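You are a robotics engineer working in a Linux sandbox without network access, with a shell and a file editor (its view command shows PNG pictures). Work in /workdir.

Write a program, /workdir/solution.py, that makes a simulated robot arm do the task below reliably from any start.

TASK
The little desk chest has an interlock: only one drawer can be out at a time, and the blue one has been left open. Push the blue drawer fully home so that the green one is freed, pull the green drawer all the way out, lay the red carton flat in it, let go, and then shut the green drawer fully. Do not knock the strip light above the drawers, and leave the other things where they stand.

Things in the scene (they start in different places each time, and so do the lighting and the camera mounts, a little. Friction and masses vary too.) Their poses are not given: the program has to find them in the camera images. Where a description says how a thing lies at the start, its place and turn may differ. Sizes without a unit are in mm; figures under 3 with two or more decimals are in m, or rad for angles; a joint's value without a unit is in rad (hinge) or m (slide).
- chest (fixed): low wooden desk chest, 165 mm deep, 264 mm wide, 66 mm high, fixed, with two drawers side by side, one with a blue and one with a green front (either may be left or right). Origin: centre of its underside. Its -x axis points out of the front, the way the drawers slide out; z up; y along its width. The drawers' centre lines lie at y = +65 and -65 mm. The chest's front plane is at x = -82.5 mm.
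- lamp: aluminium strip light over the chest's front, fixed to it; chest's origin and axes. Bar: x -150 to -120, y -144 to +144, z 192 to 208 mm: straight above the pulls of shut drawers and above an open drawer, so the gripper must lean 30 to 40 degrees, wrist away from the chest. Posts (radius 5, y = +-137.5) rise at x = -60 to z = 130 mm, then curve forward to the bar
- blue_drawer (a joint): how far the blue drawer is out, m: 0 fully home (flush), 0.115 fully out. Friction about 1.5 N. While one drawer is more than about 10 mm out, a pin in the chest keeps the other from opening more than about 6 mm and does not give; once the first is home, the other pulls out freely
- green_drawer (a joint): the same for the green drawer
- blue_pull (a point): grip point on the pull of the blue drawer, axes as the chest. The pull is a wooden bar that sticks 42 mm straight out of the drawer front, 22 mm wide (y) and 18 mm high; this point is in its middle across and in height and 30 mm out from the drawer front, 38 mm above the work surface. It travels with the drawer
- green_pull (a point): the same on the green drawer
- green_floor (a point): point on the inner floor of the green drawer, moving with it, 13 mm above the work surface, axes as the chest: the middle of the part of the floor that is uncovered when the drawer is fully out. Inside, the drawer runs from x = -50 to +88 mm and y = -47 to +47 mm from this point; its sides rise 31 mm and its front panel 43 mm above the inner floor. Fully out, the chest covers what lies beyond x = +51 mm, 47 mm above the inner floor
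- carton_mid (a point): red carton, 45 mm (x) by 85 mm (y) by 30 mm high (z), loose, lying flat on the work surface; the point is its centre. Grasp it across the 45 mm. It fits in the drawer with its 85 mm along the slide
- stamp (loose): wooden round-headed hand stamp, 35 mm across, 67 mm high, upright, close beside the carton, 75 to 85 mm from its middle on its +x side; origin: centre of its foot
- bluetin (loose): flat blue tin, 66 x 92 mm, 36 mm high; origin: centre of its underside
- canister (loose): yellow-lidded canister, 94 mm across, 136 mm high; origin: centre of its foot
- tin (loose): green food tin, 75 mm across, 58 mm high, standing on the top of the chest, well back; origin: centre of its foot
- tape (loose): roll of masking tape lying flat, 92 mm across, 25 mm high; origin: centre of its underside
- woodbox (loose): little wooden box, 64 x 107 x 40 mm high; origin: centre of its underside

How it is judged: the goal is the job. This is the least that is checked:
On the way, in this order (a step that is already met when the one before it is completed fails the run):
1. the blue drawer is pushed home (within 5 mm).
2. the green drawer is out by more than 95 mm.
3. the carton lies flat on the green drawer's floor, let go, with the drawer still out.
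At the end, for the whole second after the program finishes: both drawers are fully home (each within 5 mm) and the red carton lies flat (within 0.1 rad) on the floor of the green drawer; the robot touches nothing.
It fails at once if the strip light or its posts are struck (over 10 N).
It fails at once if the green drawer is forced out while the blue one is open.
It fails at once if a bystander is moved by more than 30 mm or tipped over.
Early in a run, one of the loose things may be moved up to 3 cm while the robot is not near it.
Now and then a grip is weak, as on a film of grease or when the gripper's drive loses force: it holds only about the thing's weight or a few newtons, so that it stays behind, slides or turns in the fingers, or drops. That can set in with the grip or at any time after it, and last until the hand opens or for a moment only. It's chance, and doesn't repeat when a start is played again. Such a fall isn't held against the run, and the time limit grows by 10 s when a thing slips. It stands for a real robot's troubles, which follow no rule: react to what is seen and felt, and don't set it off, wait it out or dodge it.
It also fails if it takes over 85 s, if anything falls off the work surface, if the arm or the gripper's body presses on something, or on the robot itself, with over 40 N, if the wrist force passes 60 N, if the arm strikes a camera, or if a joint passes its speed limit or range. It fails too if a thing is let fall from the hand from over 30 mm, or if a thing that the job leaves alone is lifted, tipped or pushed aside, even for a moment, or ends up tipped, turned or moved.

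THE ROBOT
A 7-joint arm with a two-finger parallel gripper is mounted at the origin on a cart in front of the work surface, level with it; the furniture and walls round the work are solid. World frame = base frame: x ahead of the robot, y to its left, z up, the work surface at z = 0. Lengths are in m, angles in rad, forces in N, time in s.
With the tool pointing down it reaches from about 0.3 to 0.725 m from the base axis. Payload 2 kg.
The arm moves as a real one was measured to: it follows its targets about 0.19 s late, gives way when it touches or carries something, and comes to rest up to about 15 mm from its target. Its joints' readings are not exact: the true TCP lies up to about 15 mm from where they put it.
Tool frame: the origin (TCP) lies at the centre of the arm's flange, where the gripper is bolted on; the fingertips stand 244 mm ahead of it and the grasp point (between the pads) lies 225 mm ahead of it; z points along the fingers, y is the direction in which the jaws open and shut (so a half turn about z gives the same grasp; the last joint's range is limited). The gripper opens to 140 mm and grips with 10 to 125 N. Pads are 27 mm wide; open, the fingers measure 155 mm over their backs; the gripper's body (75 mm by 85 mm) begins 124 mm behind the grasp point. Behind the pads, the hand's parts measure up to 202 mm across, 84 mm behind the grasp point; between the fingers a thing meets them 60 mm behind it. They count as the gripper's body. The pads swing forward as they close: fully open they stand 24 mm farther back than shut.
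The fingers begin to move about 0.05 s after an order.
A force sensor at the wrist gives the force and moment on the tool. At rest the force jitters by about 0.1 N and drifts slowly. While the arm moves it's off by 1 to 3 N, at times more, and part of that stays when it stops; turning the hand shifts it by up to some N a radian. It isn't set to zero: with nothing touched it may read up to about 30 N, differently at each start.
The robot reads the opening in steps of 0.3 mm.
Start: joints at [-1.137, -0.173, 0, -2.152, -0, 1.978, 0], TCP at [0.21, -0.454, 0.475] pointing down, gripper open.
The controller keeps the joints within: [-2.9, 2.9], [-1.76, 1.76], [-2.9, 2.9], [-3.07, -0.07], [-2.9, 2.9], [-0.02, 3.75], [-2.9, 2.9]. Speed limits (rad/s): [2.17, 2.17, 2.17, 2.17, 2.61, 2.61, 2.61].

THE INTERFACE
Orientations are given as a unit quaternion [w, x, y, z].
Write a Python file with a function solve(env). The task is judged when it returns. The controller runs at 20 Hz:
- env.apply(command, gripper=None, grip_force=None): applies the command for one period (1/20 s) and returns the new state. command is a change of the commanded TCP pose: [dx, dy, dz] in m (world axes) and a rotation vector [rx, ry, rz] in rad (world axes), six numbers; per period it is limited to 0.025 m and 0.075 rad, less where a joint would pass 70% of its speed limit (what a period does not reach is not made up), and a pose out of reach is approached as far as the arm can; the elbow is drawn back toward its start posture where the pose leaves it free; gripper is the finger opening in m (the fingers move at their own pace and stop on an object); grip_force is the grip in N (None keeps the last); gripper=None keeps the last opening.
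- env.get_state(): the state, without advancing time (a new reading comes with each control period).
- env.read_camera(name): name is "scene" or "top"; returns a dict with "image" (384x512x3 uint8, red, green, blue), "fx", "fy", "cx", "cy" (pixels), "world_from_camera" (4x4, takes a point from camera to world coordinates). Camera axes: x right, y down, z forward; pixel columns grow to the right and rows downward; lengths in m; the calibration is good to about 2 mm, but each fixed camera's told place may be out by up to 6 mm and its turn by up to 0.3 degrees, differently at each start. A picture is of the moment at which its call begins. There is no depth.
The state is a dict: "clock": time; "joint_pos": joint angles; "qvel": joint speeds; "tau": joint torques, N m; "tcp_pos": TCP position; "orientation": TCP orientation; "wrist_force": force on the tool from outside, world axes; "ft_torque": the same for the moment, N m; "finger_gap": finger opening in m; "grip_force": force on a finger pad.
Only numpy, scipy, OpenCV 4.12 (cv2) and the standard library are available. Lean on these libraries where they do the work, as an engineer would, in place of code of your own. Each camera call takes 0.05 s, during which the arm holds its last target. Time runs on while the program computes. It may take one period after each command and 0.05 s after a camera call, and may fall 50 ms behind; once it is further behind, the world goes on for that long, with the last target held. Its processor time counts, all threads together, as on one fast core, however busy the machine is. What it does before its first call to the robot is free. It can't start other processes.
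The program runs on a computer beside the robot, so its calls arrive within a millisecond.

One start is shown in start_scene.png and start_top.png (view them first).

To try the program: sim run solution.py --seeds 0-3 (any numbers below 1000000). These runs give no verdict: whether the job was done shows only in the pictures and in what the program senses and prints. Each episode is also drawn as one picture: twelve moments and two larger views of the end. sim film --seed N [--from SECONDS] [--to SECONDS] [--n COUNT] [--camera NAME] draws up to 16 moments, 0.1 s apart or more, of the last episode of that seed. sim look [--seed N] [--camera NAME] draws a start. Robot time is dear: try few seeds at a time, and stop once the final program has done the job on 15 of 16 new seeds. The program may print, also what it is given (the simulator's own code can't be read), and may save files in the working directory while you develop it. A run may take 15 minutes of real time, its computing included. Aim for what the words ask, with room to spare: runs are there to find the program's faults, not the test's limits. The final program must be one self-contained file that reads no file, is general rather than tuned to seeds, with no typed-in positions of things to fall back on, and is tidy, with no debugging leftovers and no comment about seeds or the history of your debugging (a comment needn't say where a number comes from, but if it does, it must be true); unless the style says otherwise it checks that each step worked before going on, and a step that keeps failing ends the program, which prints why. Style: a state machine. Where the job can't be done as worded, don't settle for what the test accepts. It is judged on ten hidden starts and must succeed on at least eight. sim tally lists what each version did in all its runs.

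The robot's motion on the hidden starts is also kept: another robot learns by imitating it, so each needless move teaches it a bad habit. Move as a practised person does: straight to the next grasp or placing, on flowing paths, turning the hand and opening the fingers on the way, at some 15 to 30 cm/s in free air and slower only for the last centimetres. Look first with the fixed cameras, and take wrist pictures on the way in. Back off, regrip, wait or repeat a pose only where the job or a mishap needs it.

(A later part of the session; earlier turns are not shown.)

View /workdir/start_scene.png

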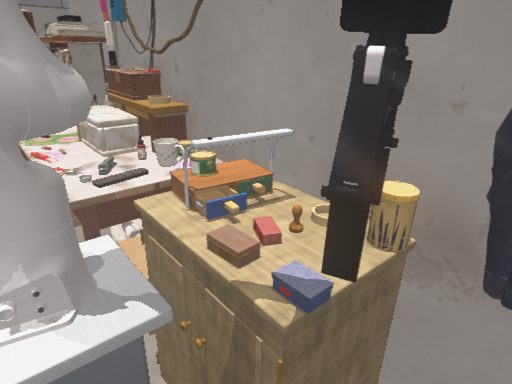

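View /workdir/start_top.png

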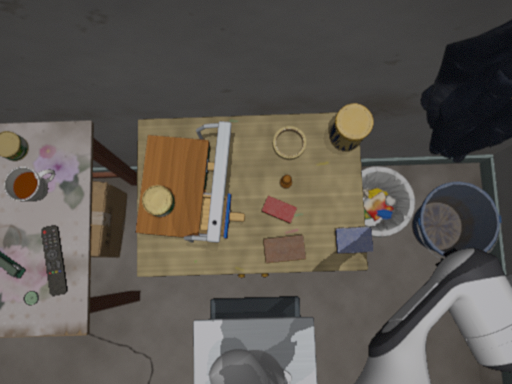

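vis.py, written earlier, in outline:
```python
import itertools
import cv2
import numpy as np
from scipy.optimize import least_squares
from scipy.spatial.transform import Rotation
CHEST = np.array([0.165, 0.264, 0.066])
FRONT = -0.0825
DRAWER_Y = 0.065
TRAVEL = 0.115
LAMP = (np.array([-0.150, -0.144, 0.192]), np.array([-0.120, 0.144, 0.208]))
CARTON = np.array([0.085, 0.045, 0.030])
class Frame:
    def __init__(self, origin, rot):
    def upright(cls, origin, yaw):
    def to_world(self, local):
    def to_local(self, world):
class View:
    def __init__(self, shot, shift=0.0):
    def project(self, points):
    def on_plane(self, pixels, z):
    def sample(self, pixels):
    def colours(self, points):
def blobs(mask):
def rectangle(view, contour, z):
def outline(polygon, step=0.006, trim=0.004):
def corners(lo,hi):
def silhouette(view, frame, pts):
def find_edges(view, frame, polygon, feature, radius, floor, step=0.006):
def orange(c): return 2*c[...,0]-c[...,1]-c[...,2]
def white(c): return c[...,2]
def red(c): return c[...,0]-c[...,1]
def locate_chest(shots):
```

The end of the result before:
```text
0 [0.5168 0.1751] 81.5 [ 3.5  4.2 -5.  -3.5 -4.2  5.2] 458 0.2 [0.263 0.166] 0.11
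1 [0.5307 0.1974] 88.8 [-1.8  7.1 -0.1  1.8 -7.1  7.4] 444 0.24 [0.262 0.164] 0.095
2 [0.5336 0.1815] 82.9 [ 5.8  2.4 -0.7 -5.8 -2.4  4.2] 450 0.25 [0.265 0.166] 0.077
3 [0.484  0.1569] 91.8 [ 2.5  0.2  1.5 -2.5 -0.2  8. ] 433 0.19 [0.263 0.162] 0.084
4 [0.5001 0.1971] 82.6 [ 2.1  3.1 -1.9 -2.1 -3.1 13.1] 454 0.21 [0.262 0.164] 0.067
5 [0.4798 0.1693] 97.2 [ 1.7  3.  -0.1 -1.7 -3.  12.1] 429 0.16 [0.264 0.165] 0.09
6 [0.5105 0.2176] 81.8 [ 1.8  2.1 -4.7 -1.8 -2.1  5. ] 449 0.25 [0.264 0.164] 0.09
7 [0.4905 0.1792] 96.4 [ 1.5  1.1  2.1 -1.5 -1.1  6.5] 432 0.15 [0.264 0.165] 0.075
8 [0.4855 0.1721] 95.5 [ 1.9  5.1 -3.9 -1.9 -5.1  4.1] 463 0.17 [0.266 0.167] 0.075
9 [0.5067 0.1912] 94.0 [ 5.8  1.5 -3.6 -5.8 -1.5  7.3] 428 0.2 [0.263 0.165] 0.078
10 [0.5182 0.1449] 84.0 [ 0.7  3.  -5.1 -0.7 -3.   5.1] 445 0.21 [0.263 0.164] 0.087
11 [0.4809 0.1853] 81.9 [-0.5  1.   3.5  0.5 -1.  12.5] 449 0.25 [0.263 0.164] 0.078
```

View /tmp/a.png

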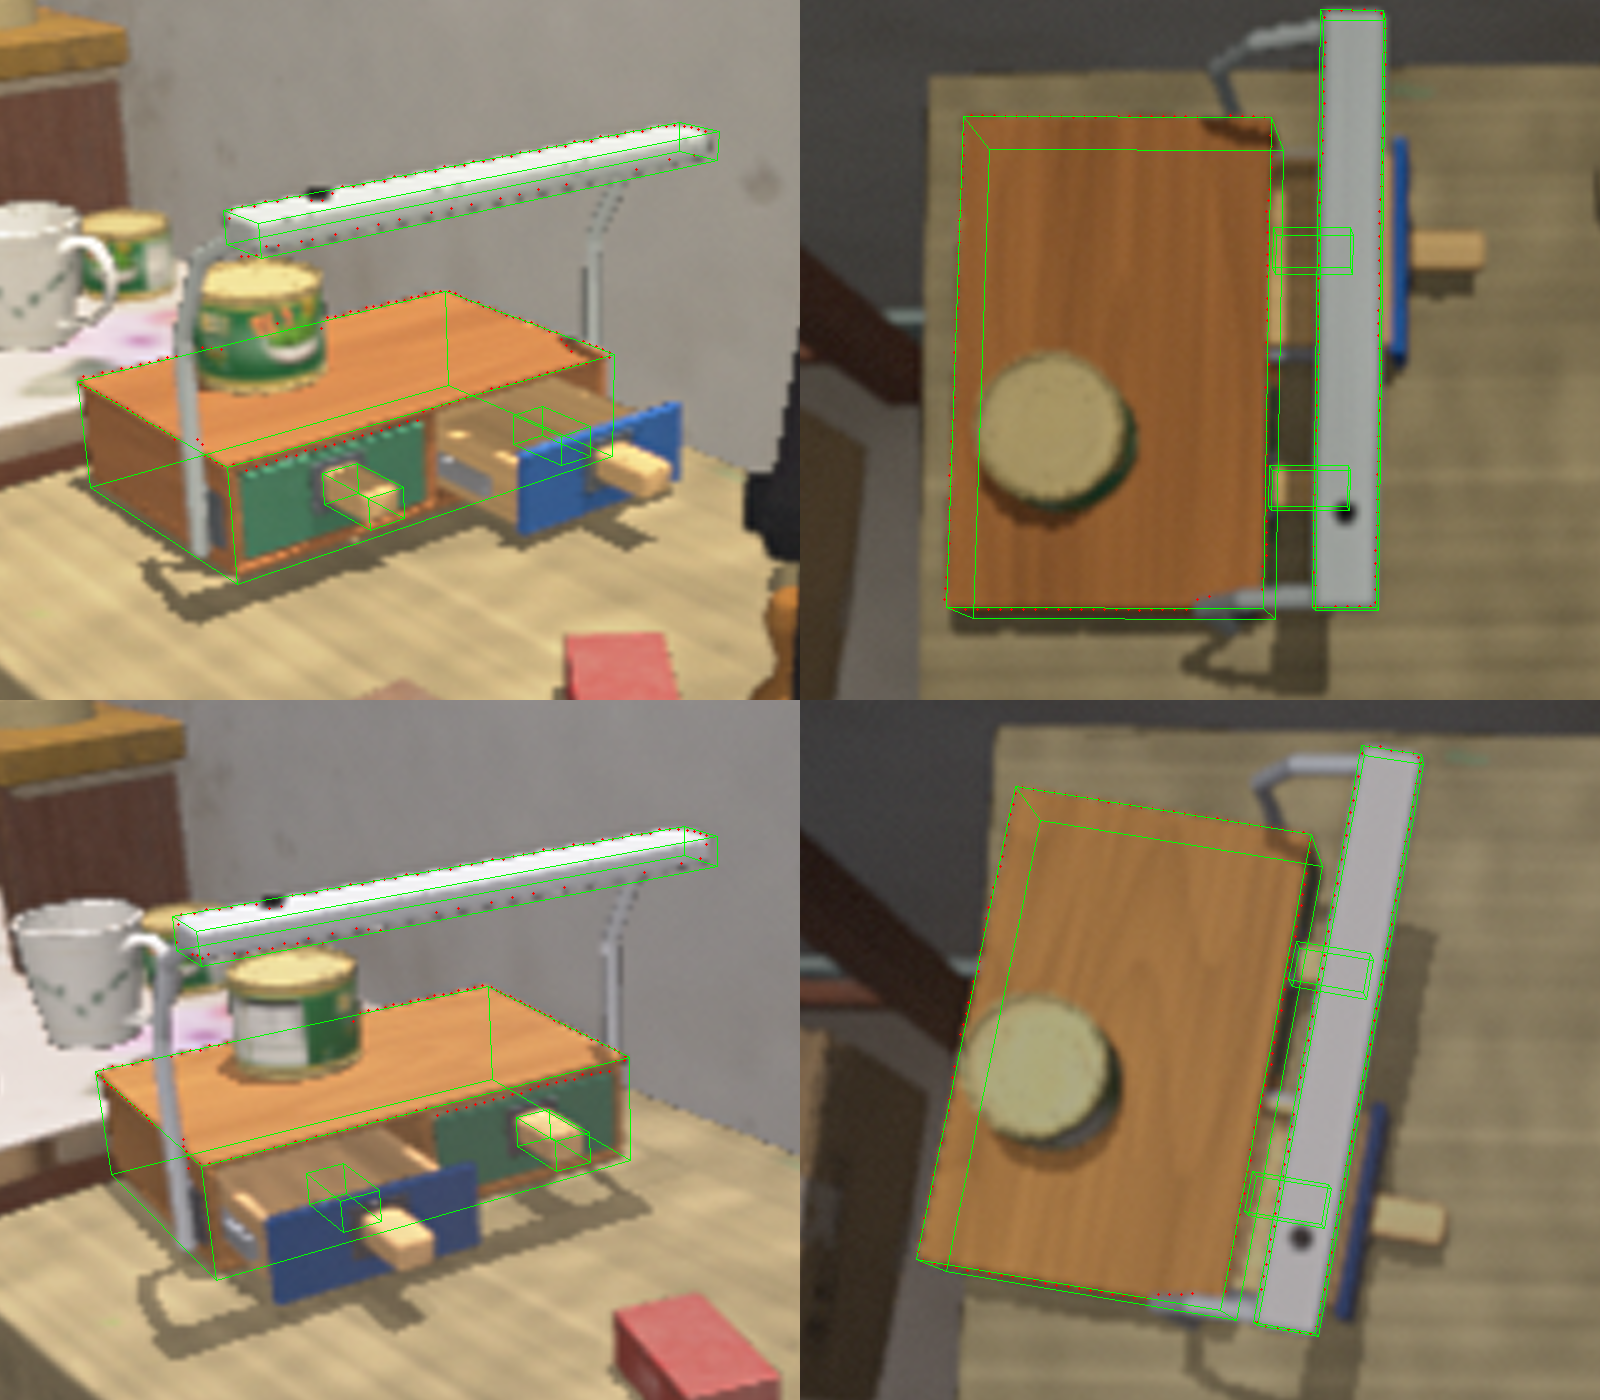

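```bash
cd /workdir; cat > e1_body.py <<'E'
import pickle
def rot(yaw,lean):
    c,s=np.cos(yaw),np.sin(yaw); f=np.array([c,s,0]); z=np.sin(lean)*f+np.cos(lean)*np.array([0,0,-1.]); y=np.array([-s,c,0])
    return np.column_stack([np.cross(y,z),y,z])
def solve(env):
    s=env.get_state(); shots={n:env.read_camera(n) for n in("scene","top")}
    x,*_=locate_chest(shots); ch=Frame.upright([*x[:2],0],x[2])
    log=[];pics=[]
    R=Rotation.from_quat(s['orientation'],scalar_first=True).as_matrix()
    cur=np.r_[s['tcp_pos']+0.225*R[:,2],np.arctan2(-R[0,1],R[1,1]),0]
    print(cur)
    cp,cR=s['tcp_pos'].copy(),R
    def go(goal,T,g,wait=20):
        nonlocal cur,cp,cR
        n=int(T*20)
        for k in range(1,n+1+wait):
            u=min(1,k/n);r=cur+(goal-cur)*(10*u**3-15*u**4+6*u**5)
            R=rot(r[3],r[4]);p=r[:3]-0.225*R[:,2]
            s=env.apply(np.r_[p-cp,Rotation.from_matrix(R@cR.T).as_rotvec()],gripper=g,grip_force=30);cp,cR=p,R
            log.append((r,s))
        cur=goal
        pics.append([(env.get_state(),env.read_camera(n)) for n in("scene","top")])
    L=np.radians(38)
    go(np.r_[ch.to_world([-0.24,-0.065,0.115]),x[2],L],3,0.05)
    go(np.r_[ch.to_world([-0.24,0.065,0.115]),x[2],L],1,0.0)
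    go(np.r_[ch.to_world([-0.24,0.055,0.115]),x[2],L],.5,0.07)
    go(np.r_[ch.to_world([-0.24,0.055,0.105]),x[2],L],.5,0.1)
    go(np.r_[ch.to_world([-0.33,0.0,0.115]),x[2]-0.6,L],1.2,0.07)
    go(np.r_[ch.to_world([-0.2,0.065,0.10]),x[2],L],1.2,0.045)
    pickle.dump((x,shots,log,pics),open('/workdir/d/e1.pkl','wb'))
E
cat vis.py e1_body.py > e1.py; sim run e1.py --seeds 7; cat > a1.py <<'E'
from e1 import *
np.set_printoptions(precision=1,suppress=True,linewidth=200)
x,shots,log,pics=pickle.load(open('d/e1.pkl','rb'))
for k,(r,s) in enumerate(log):
    if k%3: continue
    R=Rotation.from_quat(s['orientation'],scalar_first=True).as_matrix();g=s['tcp_pos']+.225*R[:,2]
    rd=log[max(0,k-4)][0]
    print(k,round(s['clock'],2),r[:3]*1000,(g-r[:3])*1000,(g-rd[:3])*1000,np.degrees(Rotation.from_matrix(R@rot(*rd[3:]).T).as_rotvec()),s['wrist_force']-log[0][1]['wrist_force'],round(s['finger_gap']*1000,1))
for p in pics: print(np.round(p[0][0]['joint_pos'],2).tolist())
rows=[]
for p in pics:
    ims=[]
    for j,(s,c) in enumerate(p):
        v=View(c,x[3+3*j:6+3*j]);S=4
        im=cv2.resize(v.rgb[...,::-1],None,fx=S,fy=S,interpolation=cv2.INTER_CUBIC)
        P=lambda uv:tuple(((uv+.5)*S).astype(int))
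        fr=Frame(s['tcp_pos'],Rotation.from_quat(s['orientation'],scalar_first=True).as_matrix());g=s['finger_gap']/2
        tip=.244-(.0999-np.sqrt(.01-(g-.005)**2))
        for sg in(1,-1):
            U=v.project(fr.to_world(corners([-.0135,sg*g,tip-.065],[.0135,sg*(g+.0075),tip])))
            for a in range(8):
                for b in (1,2,4):
                    if not a&b: cv2.line(im,P(U[a]),P(U[a|b]),(0,255,0),1)
        u,w=P(v.project(fr.to_world([0,0,.17])));ims.append(im[w-240:w+240,u-240:u+240])
    rows.append(np.hstack(ims))
cv2.imwrite('/tmp/a.png',np.vstack([np.hstack(rows[i:i+2]) for i in(0,2,4)]))
E
python3 a1.py
```

View /tmp/a.png

```text
seed 7: ran (15.4 s)
  peaks (forces smoothed over 0.04 s; joint_speed as a share of its limit): {'wrist_N': 1.29, 'joint_speed': 0.33}
  printed:
    [ 0.2104179  -0.45406902  0.2508362   2.00474574  0.        ]
seed 7 drawn, picture: /workdir/pics/film_15_7.png
1 run
0 0.15 [ 210.4 -454.1  250.8] [-0. -0.  0.] [-0. -0.  0.] [-0.1 -0.   0. ] [0. 0. 0.] 140.0
3 0.3 [ 211.4 -453.   250.5] [-1.  -1.1  0.4] [-0. -0.  0.] [-0.1 -0.   0. ] [-0.  -0.1  0. ] 105.2
6 0.45 [ 215.3 -448.7  249. ] [-4.4 -5.1  1.8] [ 0.1 -0.2  0.2] [-0.1 -0.   0.1] [ 0.  -0.2 -0.1] 67.6
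9 0.6 [ 223.6 -439.8  246. ] [ -9.9 -12.7   4.7] [ 0.1 -1.9  1.1] [-0.4 -0.1  0.5] [-0.8 -0.2 -0.2] 49.9
12 0.75 [ 237.  -425.3  241.1] [-16.  -22.2   7.9] [ 0.6 -4.1  1.8] [-0.8 -0.2  0.7] [-1.1 -0.7  0.6] 49.9
15 0.9 [ 255.7 -405.1  234.3] [-22.9 -29.9  10.2] [ 0.8 -4.2  1.5] [-0.9  0.1  0.9] [-0.8 -0.1 -0.3] 49.9
18 1.05 [ 279.5 -379.4  225.6] [-28.7 -36.3  12.3] [ 1.9 -3.2  1.1] [-0.9  0.1  0.9] [ 0.4 -1.4  0.4] 49.9
21 1.2 [ 307.6 -348.9  215.3] [-33.7 -41.2  13.7] [ 2.9 -1.6  0.3] [-0.9  0.   1. ] [ 0.9 -0.7  0.5] 49.9
24 1.35 [ 339.2 -314.7  203.8] [-38.7 -44.   13.7] [ 2.7  0.8 -1.4] [-1.  -0.2  1. ] [-1.6 -0.8  0.2] 49.9
27 1.5 [ 373.  -278.1  191.4] [-43.1 -45.3  13.5] [ 1.6  3.1 -2.8] [-1.1 -0.3  1.1] [0.3 1.4 1. ] 49.9
30 1.65 [ 407.8 -240.5  178.7] [-45.3 -46.1  14.2] [ 0.9  3.9 -2.7] [-1.3 -0.6  1. ] [-3.   0.4  0.8] 49.9
33 1.8 [ 442.1 -203.4  166.1] [-45.6 -45.9  14.4] [ 0.3  3.8 -2.4] [-1.4 -0.8  1. ] [ 0.4 -4.   2.1] 49.9
36 1.95 [ 474.6 -168.2  154.3] [-44.2 -44.   13.5] [-0.5  3.3 -2.5] [-1.5 -1.   1. ] [ 2.6  1.5 -2.7] 49.9
39 2.1 [ 504.  -136.4  143.5] [-41.9 -40.1  12.1] [-1.9  3.2 -2.5] [-1.5 -1.   0.9] [ 0.  -0.8 -0.5] 49.9
42 2.25 [ 529.3 -109.   134.3] [-38.8 -34.5  10.5] [-4.   3.1 -2.2] [-1.4 -0.8  1. ] [-2.  -0.1  0.1] 49.9
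45 2.4 [549.8 -86.9 126.8] [-34.6 -27.9   8.6] [-6.3  2.8 -1.7] [-1.2 -0.5  1.1] [0.5 0.8 0.3] 49.9
48 2.55 [564.9 -70.5 121.2] [-29.6 -21.    6.5] [-8.2  2.2 -1.4] [-1.  -0.3  1.2] [-0.1 -0.6  0.3] 49.9
51 2.7 [574.8 -59.7 117.6] [-23.8 -14.3   4. ] [-9.5  1.2 -1.2] [-0.8 -0.1  1.3] [ 1.9 -0.1  1.3] 49.9
54 2.85 [580.1 -54.1 115.7] [-18.   -8.5   1.6] [-10.    0.1  -1.3] [-0.7  0.   1.3] [ 1.2 -0.3 -0.6] 49.9
57 3.0 [581.8 -52.2 115. ] [-12.7  -4.1  -0.3] [-9.7 -0.8 -1.4] [-0.7  0.   1.3] [ 0.6 -1.4 -0. ] 49.9
60 3.15 [582. -52. 115.] [-9.2 -1.8 -1.1] [-8.8 -1.3 -1.3] [-0.6 -0.   1.3] [ 0.8 -0.9 -0.5] 49.9
63 3.3 [582. -52. 115.] [-7.8 -1.4 -0.9] [-7.8 -1.4 -0.9] [-0.5 -0.1  1.2] [ 0.4 -0.9  0. ] 49.9
66 3.45 [582. -52. 115.] [-7.2 -1.2 -0.4] [-7.2 -1.2 -0.4] [-0.5 -0.2  1.1] [ 0.4 -0.8  0.3] 49.9
69 3.6 [582. -52. 115.] [-6.9 -1.1 -0.4] [-6.9 -1.1 -0.4] [-0.5 -0.2  1.1] [-0.1 -0.6 -0.1] 49.9
72 3.75 [582. -52. 115.] [-6.7 -1.  -0.6] [-6.7 -1.  -0.6] [-0.5 -0.1  1. ] [-0.2 -0.9 -0.1] 49.9
75 3.9 [582. -52. 115.] [-6.5 -1.  -0.7] [-6.5 -1.  -0.7] [-0.5 -0.1  1. ] [-0.  -0.9  0. ] 49.9
78 4.05 [582. -52. 115.] [-6.3 -1.  -0.9] [-6.3 -1.  -0.9] [-0.5 -0.1  0.9] [ 0.2 -0.8 -0.3] 49.9
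81 4.3 [580.9 -52.1 115. ] [-4.9 -0.9 -1.1] [-6.  -1.1 -1.1] [-0.5 -0.1  0.9] [-0.3 -0.8 -0.2] 40.1
84 4.45 [568.6 -53.5 115. ] [ 7.4  0.2 -1.2] [-5.9 -1.3 -1.2] [-0.5 -0.1  0.8] [ 0.4 -0.3 -0.5] 2.5
87 4.6 [541.  -56.6 115. ] [32.4  1.4 -2.7] [-1.1 -2.3 -2.7] [-0.5  0.2  0.5] [ 0.9 -0.4  0.2] 0.0
90 4.75 [505.4 -60.7 115. ] [50.5  3.4 -6.5] [ 4.3 -1.8 -6.5] [-0.1  0.9  0.6] [ 1.3  0.1 -0.7] 0.0
93 4.9 [473.9 -64.2 115. ] [50.6  2.3 -7.4] [ 7.  -2.6 -7.4] [0.3 1.4 0.9] [-0.6 -1.7 -0.4] 0.0
96 5.05 [456.2 -66.2 115. ] [33.8 -1.5 -5.5] [ 6.9 -4.5 -5.5] [0.5 1.6 0.8] [-0.7 -0.3 -0.8] 0.0
99 5.2 [452.8 -66.6 115. ] [11.6 -3.5 -2.6] [ 4.2 -4.3 -2.6] [0.6 1.7 0.7] [-1.  -1.6 -0. ] 0.0
102 5.35 [452.8 -66.6 115. ] [ 1.  -2.4 -0.6] [ 0.9 -2.4 -0.6] [0.4 1.6 0.6] [-0.4 -1.7 -0.5] 0.0
105 5.5 [452.8 -66.6 115. ] [-1.1 -1.3  0.1] [-1.1 -1.3  0.1] [0.3 1.5 0.6] [ 0.1 -0.5  0. ] 0.0
108 5.65 [452.8 -66.6 115. ] [-1.2 -1.1 -0.2] [-1.2 -1.1 -0.2] [0.3 1.4 0.6] [ 0.1 -0.8 -0.1] 0.0
111 5.8 [452.8 -66.6 115. ] [-1.3 -1.3 -0.3] [-1.3 -1.3 -0.3] [0.3 1.4 0.5] [ 0.2 -0.7 -0.1] 0.0
114 5.95 [452.8 -66.6 115. ] [-1.2 -1.3 -0.5] [-1.2 -1.3 -0.5] [0.3 1.4 0.5] [ 0.1 -0.5 -0.1] 0.0
117 6.1 [452.8 -66.6 115. ] [-1.2 -1.3 -0.6] [-1.2 -1.3 -0.6] [0.3 1.4 0.5] [ 0.1 -0.8  0.1] 0.0
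120 6.35 [452.9 -66.6 115. ] [-1.2 -1.3 -0.8] [-1.2 -1.3 -0.8] [0.3 1.4 0.5] [ 0.5 -0.8  0.1] 0.0
123 6.5 [456.  -66.2 115. ] [-4.3 -1.6 -0.8] [-1.1 -1.2 -0.8] [0.3 1.4 0.5] [ 0.3 -0.8  0.3] 34.8
126 6.65 [461.1 -65.6 115. ] [-8.7 -1.5 -0.9] [-2.  -0.8 -0.9] [0.3 1.4 0.5] [ 0.9 -0.7  0.9] 69.2
129 6.8 [462.7 -65.5 115. ] [-8.5 -0.2 -1. ] [-5.4  0.2 -1. ] [0.2 1.2 0.6] [ 0.1 -1.1  0.2] 70.2
132 6.95 [462.7 -65.5 115. ] [-7.3  1.1 -0.9] [-7.3  1.1 -0.9] [0.1 1.1 0.7] [ 0.1 -0.7  0.2] 70.2
135 7.1 [462.7 -65.5 115. ] [-7.1  1.1 -0.9] [-7.1  1.1 -0.9] [0.1 1.1 0.7] [ 0.2 -0.8  0.2] 70.2
138 7.25 [462.7 -65.5 115. ] [-7.1  0.7 -0.9] [-7.1  0.7 -0.9] [0.1 1.1 0.7] [ 0.2 -1.   0.3] 70.2
141 7.4 [462.7 -65.5 115. ] [-7.1  0.6 -1. ] [-7.1  0.6 -1. ] [0.1 1.1 0.6] [ 0.3 -0.7  0.2] 70.2
144 7.55 [462.7 -65.5 115. ] [-7.   0.6 -1.1] [-7.   0.6 -1.1] [0.1 1.1 0.6] [ 0.2 -1.   0.3] 70.2
147 7.7 [462.7 -65.5 115. ] [-7.   0.6 -1.1] [-7.   0.6 -1.1] [0.  1.1 0.6] [ 0.3 -0.6  0.5] 70.2
150 7.95 [462.7 -65.5 114.9] [-6.9  0.6 -1.1] [-6.9  0.6 -1.2] [0.  1.1 0.6] [ 0.1 -0.7  0.5] 70.2
153 8.1 [462.7 -65.5 111.8] [-6.9  0.6  2. ] [-6.9  0.6 -1.2] [0.  1.1 0.6] [ 0.3 -0.6  0.4] 99.5
156 8.25 [462.7 -65.5 106.6] [-6.5  0.3  6.9] [-6.5  0.3  0.2] [-0.   1.1  0.6] [ 0.2 -1.1  0.1] 99.9
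159 8.4 [462.7 -65.5 105. ] [-5.6 -0.3  6.7] [-5.6 -0.3  3.5] [-0.2  1.   0.5] [ 0.1 -0.9  0. ] 99.9
162 8.55 [462.7 -65.5 105. ] [-5.5 -0.1  4. ] [-5.5 -0.1  4. ] [-0.1  1.1  0.4] [ 0.4 -0.8  0.2] 99.9
165 8.7 [462.7 -65.5 105. ] [-5.7  0.1  2.9] [-5.7  0.1  2.9] [-0.1  1.2  0.4] [ 0.3 -1.1  0. ] 99.9
168 8.85 [462.7 -65.5 105. ] [-5.7  0.   2.8] [-5.7  0.   2.8] [-0.1  1.2  0.4] [ 0.2 -1.   0.3] 99.9
171 9.0 [462.7 -65.5 105. ] [-5.7  0.   2.8] [-5.7  0.   2.8] [-0.1  1.2  0.4] [ 0.2 -0.9  0.1] 99.9
174 9.15 [462.7 -65.5 105. ] [-5.7  0.   2.8] [-5.7  0.   2.8] [-0.1  1.2  0.4] [ 0.4 -1.1  0. ] 99.9
177 9.3 [462.7 -65.5 105. ] [-5.6  0.   2.7] [-5.6  0.   2.7] [-0.1  1.2  0.4] [ 0.2 -0.9  0.2] 99.9
180 9.55 [462.8 -65.5 105. ] [-5.7  0.1  2.7] [-5.6  0.   2.7] [-0.1  1.2  0.4] [ 0.2 -0.9  0.2] 99.9
183 9.7 [465.  -68.4 105.4] [-7.8  2.9  2.4] [-5.5 -0.   2.7] [-0.1  1.2  0.3] [ 0.2 -0.7  0.2] 70.5
186 9.85 [472.6 -78.1 106.5] [-12.6  10.7   1.4] [-3.8 -0.6  2.8] [-0.   0.9  0.2] [ 0.8  0.1 -0. ] 70.2
189 10.0 [485.2 -94.3 108.5] [-17.1  19.1  -0. ] [-1.4 -1.1  2.4] [-0.1  0.3  0.4] [0.8 0.6 0. ] 70.2
192 10.15 [ 500.1 -113.6  110.8] [-18.6  23.7  -1.5] [ 1.  -1.5  1.5] [-0.2  0.   0.6] [-0.2 -1.4 -0.6] 70.2
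195 10.3 [ 513.9 -131.3  112.9] [-16.7  21.8  -2.8] [ 2.1 -2.4  0.1] [-0.3 -0.1  0.9] [-0.2  0.3  0. ] 70.2
198 10.45 [ 523.3 -143.4  114.4] [-11.9  14.7  -3.9] [ 1.7 -2.9 -1.8] [-0.2 -0.1  1.4] [ 0.9 -2.1  0.4] 70.2
201 10.6 [ 527.1 -148.3  114.9] [-5.4  6.4 -4.3] [ 0.9 -1.8 -3.3] [-0.1 -0.1  2. ] [-0.2 -2.4  0.5] 70.2
204 10.75 [ 527.5 -148.7  115. ] [-0.6  1.6 -4.1] [ 0.4  0.3 -3.9] [0.1 0.1 2.3] [-0.9 -1.7 -0.1] 70.2
207 10.9 [ 527.5 -148.7  115. ] [ 0.6  1.  -3.7] [ 0.6  1.  -3.7] [0.3 0.2 2.1] [-0.2 -1.   0.3] 70.2
210 11.05 [ 527.5 -148.7  115. ] [ 0.7  0.9 -3.4] [ 0.7  0.9 -3.4] [0.3 0.3 1.9] [ 0.  -0.8  0.1] 70.2
213 11.2 [ 527.5 -148.7  115. ] [ 0.7  0.9 -3.3] [ 0.7  0.9 -3.3] [0.3 0.3 1.8] [-0.3 -1.1  0.2] 70.2
216 11.35 [ 527.5 -148.7  115. ] [ 0.6  0.8 -3.4] [ 0.6  0.8 -3.4] [0.3 0.3 1.8] [-0.1 -1.2  0.2] 70.2
219 11.5 [ 527.5 -148.7  115. ] [ 0.5  0.5 -3.4] [ 0.5  0.5 -3.4] [0.3 0.3 1.8] [ 0.2 -1.3  0.1] 70.2
222 11.65 [ 527.5 -148.7  115. ] [ 0.4  0.2 -3.4] [ 0.4  0.2 -3.4] [0.3 0.3 1.7] [ 0.3 -1.5 -0.1] 70.2
225 11.9 [ 527.1 -148.1  114.9] [ 0.8 -0.4 -3.2] [ 0.4  0.2 -3.3] [0.3 0.3 1.7] [ 0.3 -1.1 -0.1] 60.0
228 12.05 [ 522.4 -140.9  114. ] [ 5.5 -7.1 -2.4] [ 0.4  0.7 -3.4] [0.4 0.3 1.7] [ 0.1 -1.5 -0.2] 44.9
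231 12.2 [ 510.9 -123.1  111.9] [ 16.7 -20.1  -0.7] [ 2.9  1.1 -3.4] [0.5 0.3 1.1] [ 0.3 -2.   0.3] 44.9
234 12.35 [494.  -97.3 108.7] [ 28.1 -32.3  -0.1] [ 6.7  0.6 -4.1] [ 0.4 -0.   0.3] [ 0.2 -2.2  0.2] 44.9
237 12.5 [475.8 -69.1 105.2] [ 31.6 -36.3   0.3] [ 7.4  1.1 -4.3] [ 0.6  0.  -0.1] [-2.  -1.8  0. ] 44.9
240 12.65 [460.4 -45.4 102.3] [ 30.  -31.5  -0.1] [ 8.6  1.4 -4.2] [ 0.7  0.1 -0.6] [-0.5  0.7 -0.7] 44.9
243 12.8 [451.1 -31.2 100.5] [ 24.3 -19.2  -1.6] [10.5  2.  -4.2] [ 0.6  0.2 -1.1] [ 0.3 -1.1  0.4] 44.9
246 12.95 [448.4 -26.9 100. ] [16.9 -5.5 -3.4] [11.8  2.3 -4.4] [ 0.4  0.1 -1.5] [-0.8  0.7  0.5] 44.9
249 13.1 [448.3 -26.8 100. ] [12.3  1.  -4.4] [11.9  1.6 -4.5] [ 0.3  0.  -1.5] [ 0.2 -0.3  0.4] 44.9
252 13.25 [448.3 -26.8 100. ] [11.3  1.  -4.5] [11.3  1.  -4.5] [ 0.2 -0.1 -1.3] [ 0.3 -0.8  0.1] 44.9
255 13.4 [448.3 -26.8 100. ] [11.1  0.7 -4.4] [11.1  0.7 -4.4] [ 0.2 -0.2 -1.2] [ 0.1 -1.1  0.2] 44.9
258 13.55 [448.3 -26.8 100. ] [10.9  0.2 -4.4] [10.9  0.2 -4.4] [ 0.2 -0.2 -1.2] [ 0.2 -1.1  0.1] 44.9
261 13.7 [448.3 -26.8 100. ] [10.6 -0.2 -4.5] [10.6 -0.2 -4.5] [ 0.2 -0.2 -1.2] [ 0.3 -0.9  0.2] 44.9
264 13.85 [448.3 -26.8 100. ] [10.5 -0.3 -4.6] [10.5 -0.3 -4.6] [ 0.2 -0.2 -1.2] [ 0.4 -0.9  0.1] 44.9
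267 14.0 [448.3 -26.8 100. ] [10.4 -0.3 -4.7] [10.4 -0.3 -4.7] [ 0.2 -0.2 -1.1] [ 0.2 -0.9  0.1] 44.9
[-0.62, 0.48, 0.28, -1.75, 0.46, 1.86, 0.87]
[-0.66, 0.21, 0.18, -2.14, 0.51, 1.87, 0.7]
[-0.63, 0.21, 0.15, -2.13, 0.52, 1.87, 0.7]
[-0.61, 0.22, 0.14, -2.13, 0.53, 1.89, 0.7]
[-0.66, 0.22, 0.07, -2.16, 0.77, 2.11, 0.94]
[-0.57, 0.18, 0.16, -2.24, 0.6, 1.98, 0.7]
```

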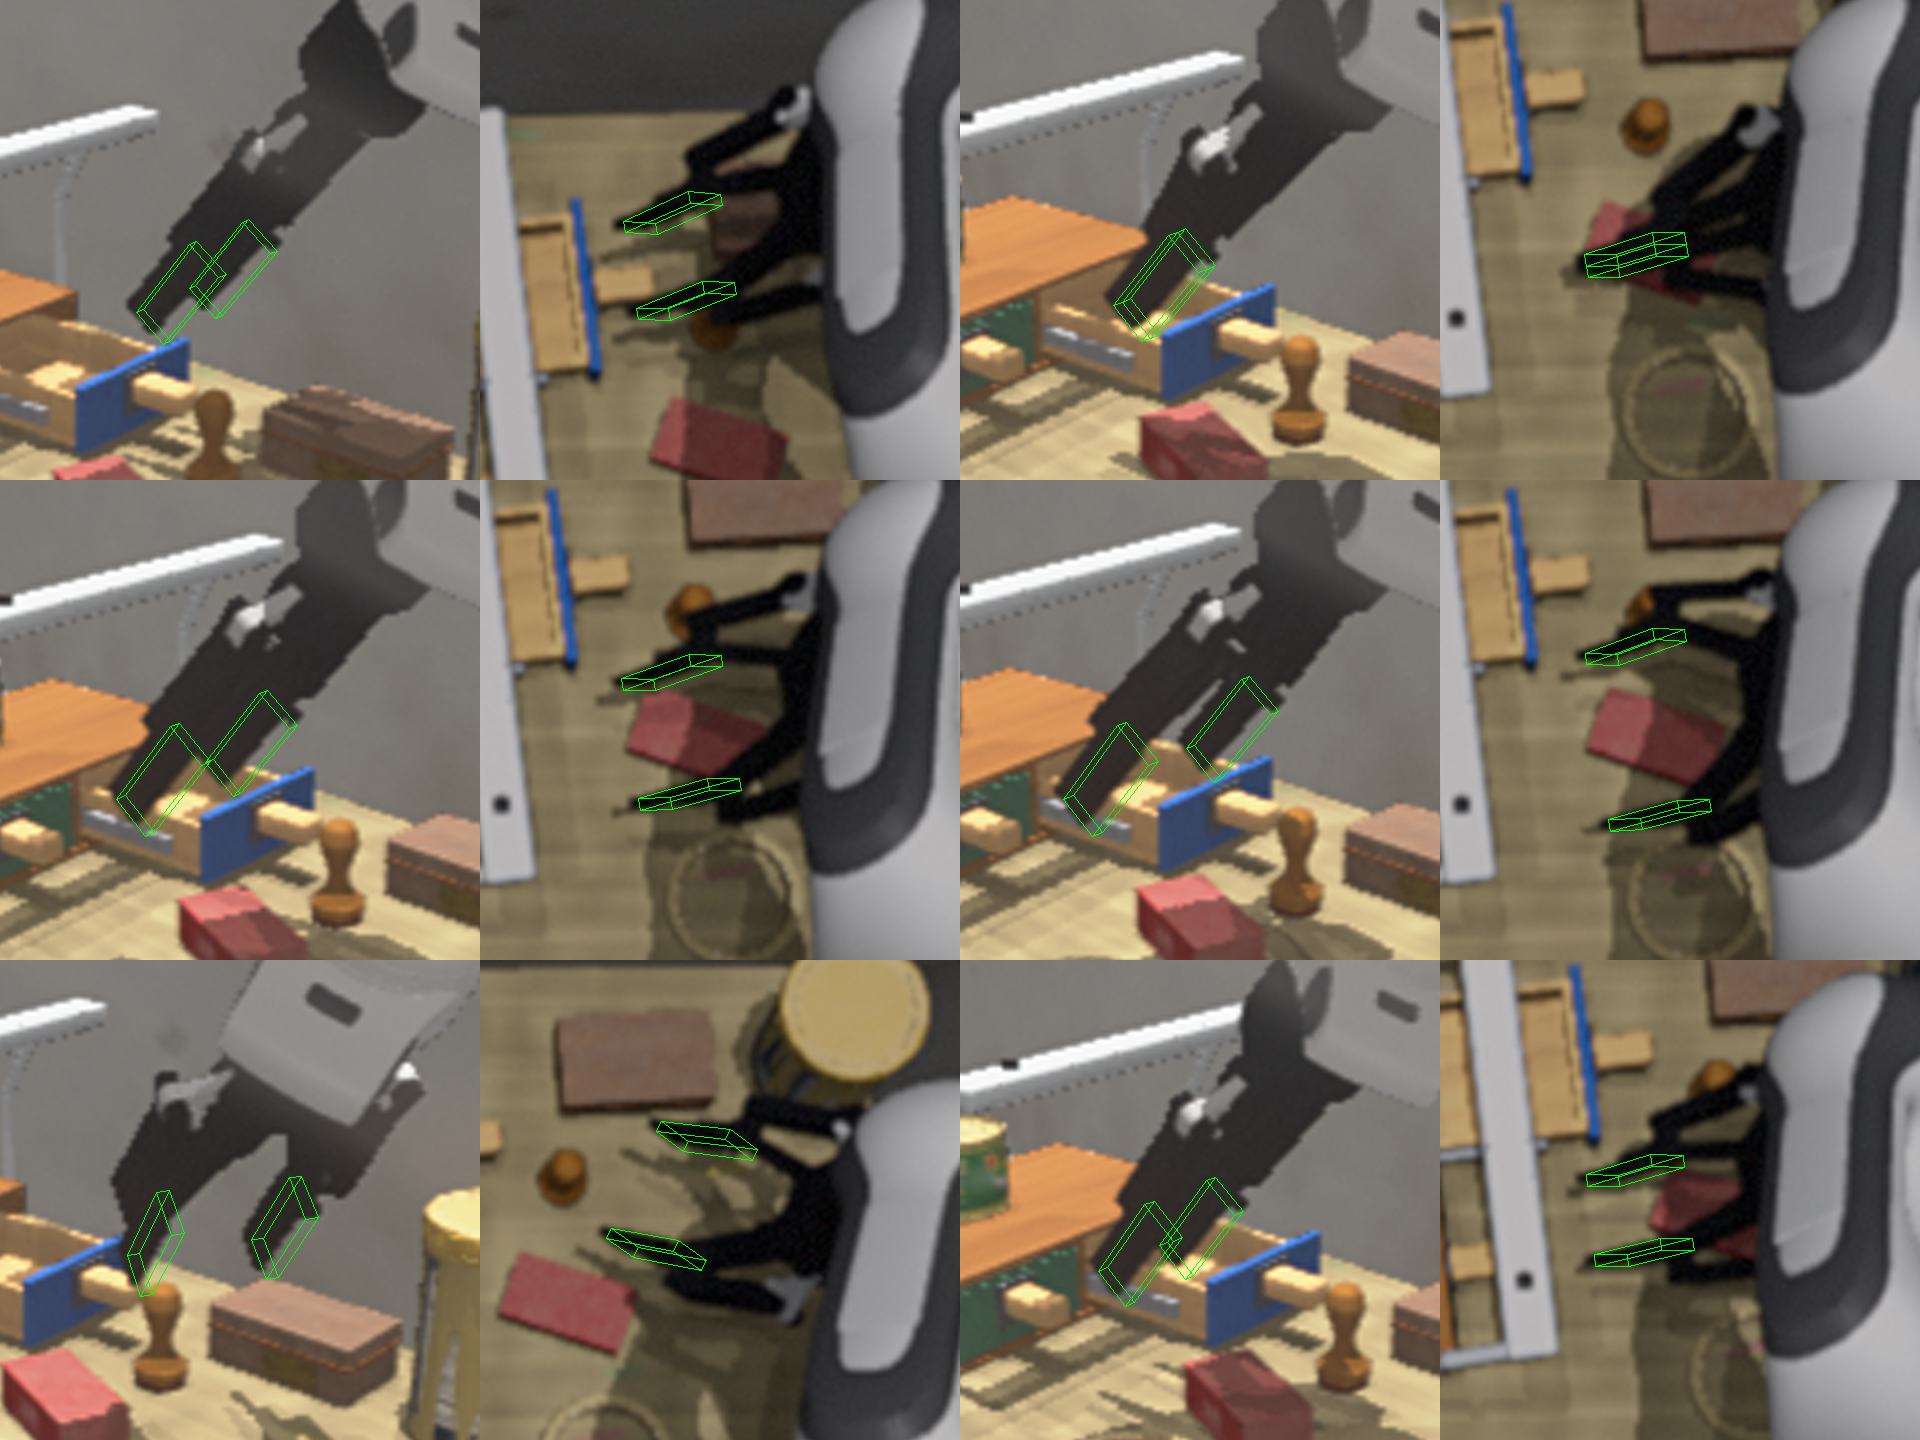

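```bash
cd /workdir; cat > t2.py <<'E'
from vis import *
import pickle
out=[]
for i in range(12):
    c=pickle.load(open(f'd/s{i}.pkl','rb'))[1]
    x,*_=locate_chest(c);fr=Frame.upright([*x[:2],0],x[2]);v=View(c['top'],x[6:9])
    X,Y=np.meshgrid(-np.arange(0.05,0.55,.001),np.arange(-.22,.22,.001))
    im=v.colours(fr.to_world(np.dstack([X,Y,0*X+.035]))).astype(np.uint8)[...,::-1].copy()
    for y in(-65,65):
        cv2.rectangle(im,(32,220+y-57),(147,220+y+57),(0,255,0));cv2.rectangle(im,(147,220+y-11),(189,220+y+11),(0,255,0))
    cv2.line(im,(214,0),(214,440),(0,0,255))
    out.append(im)
cv2.imwrite('/tmp/a.png',np.vstack([np.hstack(out[i:i+4]) for i in(0,4,8)]))
E
python3 t2.py
cat > t3.py <<'E'
from vis import *
import pickle,time
np.set_printoptions(precision=1,suppress=True,linewidth=200)
x,shots,log,pics=pickle.load(open('d/e1.pkl','rb'))
def tipz(gap): return .244-(.0999-np.sqrt(.01-(gap/2-.005)**2))
def dark(c): return -c.max(-1)
def pad(gap,sg,w=.0135,t=.0075,L=.045):
    tip=tipz(gap);return corners([-w,sg*gap/2,tip-L],[w,sg*(gap/2+t),tip])
rows=[]
for p in pics:
    vs=[View(c,x[3+3*j:6+3*j]) for j,(s,c) in enumerate(p)]
    frs=[Frame(s['tcp_pos'],Rotation.from_quat(s['orientation'],scalar_first=True).as_matrix()) for s,c in p]
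    gap=p[0][0]['finger_gap'];d=np.array([0,.003,.005])
    for radius in(5,3,2):
        obs=[]
        for v,f in zip(vs,frs):
            f2=Frame(f.p+d,f.R)
            e=[find_edges(v,f2,silhouette(v,f2,pad(gap,sg)),dark,radius,15,0.003) for sg in(1,-1)]
            P,U,N=[np.vstack(k) for k in zip(*e)]
            ok=(P[:,2]>tipz(gap)-.04)&(v.sample(U-1.5*N).max(1)<75)
            obs.append((P[ok],U[ok],N[ok]))
        res=lambda d:np.concatenate([np.sum((v.project(f.to_world(P)+d)-U)*N,1) for v,f,(P,U,N) in zip(vs,frs,obs)])
        sol=least_squares(res,d,loss='cauchy',f_scale=.7,x_scale=.01);d=sol.x
    print(d*1000,[len(o[0]) for o in obs],np.median(sol.fun).round(2),np.median(abs(sol.fun)).round(2))
    ims=[]
    for v,f,o in zip(vs,frs,obs):
        S=8;im=cv2.resize(v.rgb[...,::-1],None,fx=S,fy=S,interpolation=cv2.INTER_CUBIC)
        P=lambda uv:((uv+.5)*S).astype(int)
        f2=Frame(f.p+d,f.R)
        for sg in(1,-1): cv2.polylines(im,[P(v.project(f2.to_world(silhouette(v,f2,pad(gap,sg)))))],True,(0,255,0))
        for uv in o[1]: cv2.circle(im,tuple(P(uv)),1,(0,0,255),-1)
        u,w=P(v.project(f2.to_world([0,0,.21])));ims.append(im[w-240:w+240,u-240:u+240])
    rows.append(np.hstack(ims))
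cv2.imwrite('/tmp/b.png',np.vstack([np.hstack(rows[i:i+2]) for i in(0,2,4)]))
E
python3 t3.py
```

View /tmp/a.png

View /tmp/b.png

```text
[ 0.3 10.2  3.3] [56, 74] 0.28 0.45
[-2.1  7.   5.3] [63, 48] -0.16 0.47
[-1.2  7.8  4.6] [56, 74] 0.21 0.29
[-0.8  8.   4. ] [70, 74] 0.29 0.34
[1.5 9.3 3.3] [71, 74] 0.38 0.46
[-2.1  7.1  5.1] [56, 67] 0.06 0.23
```

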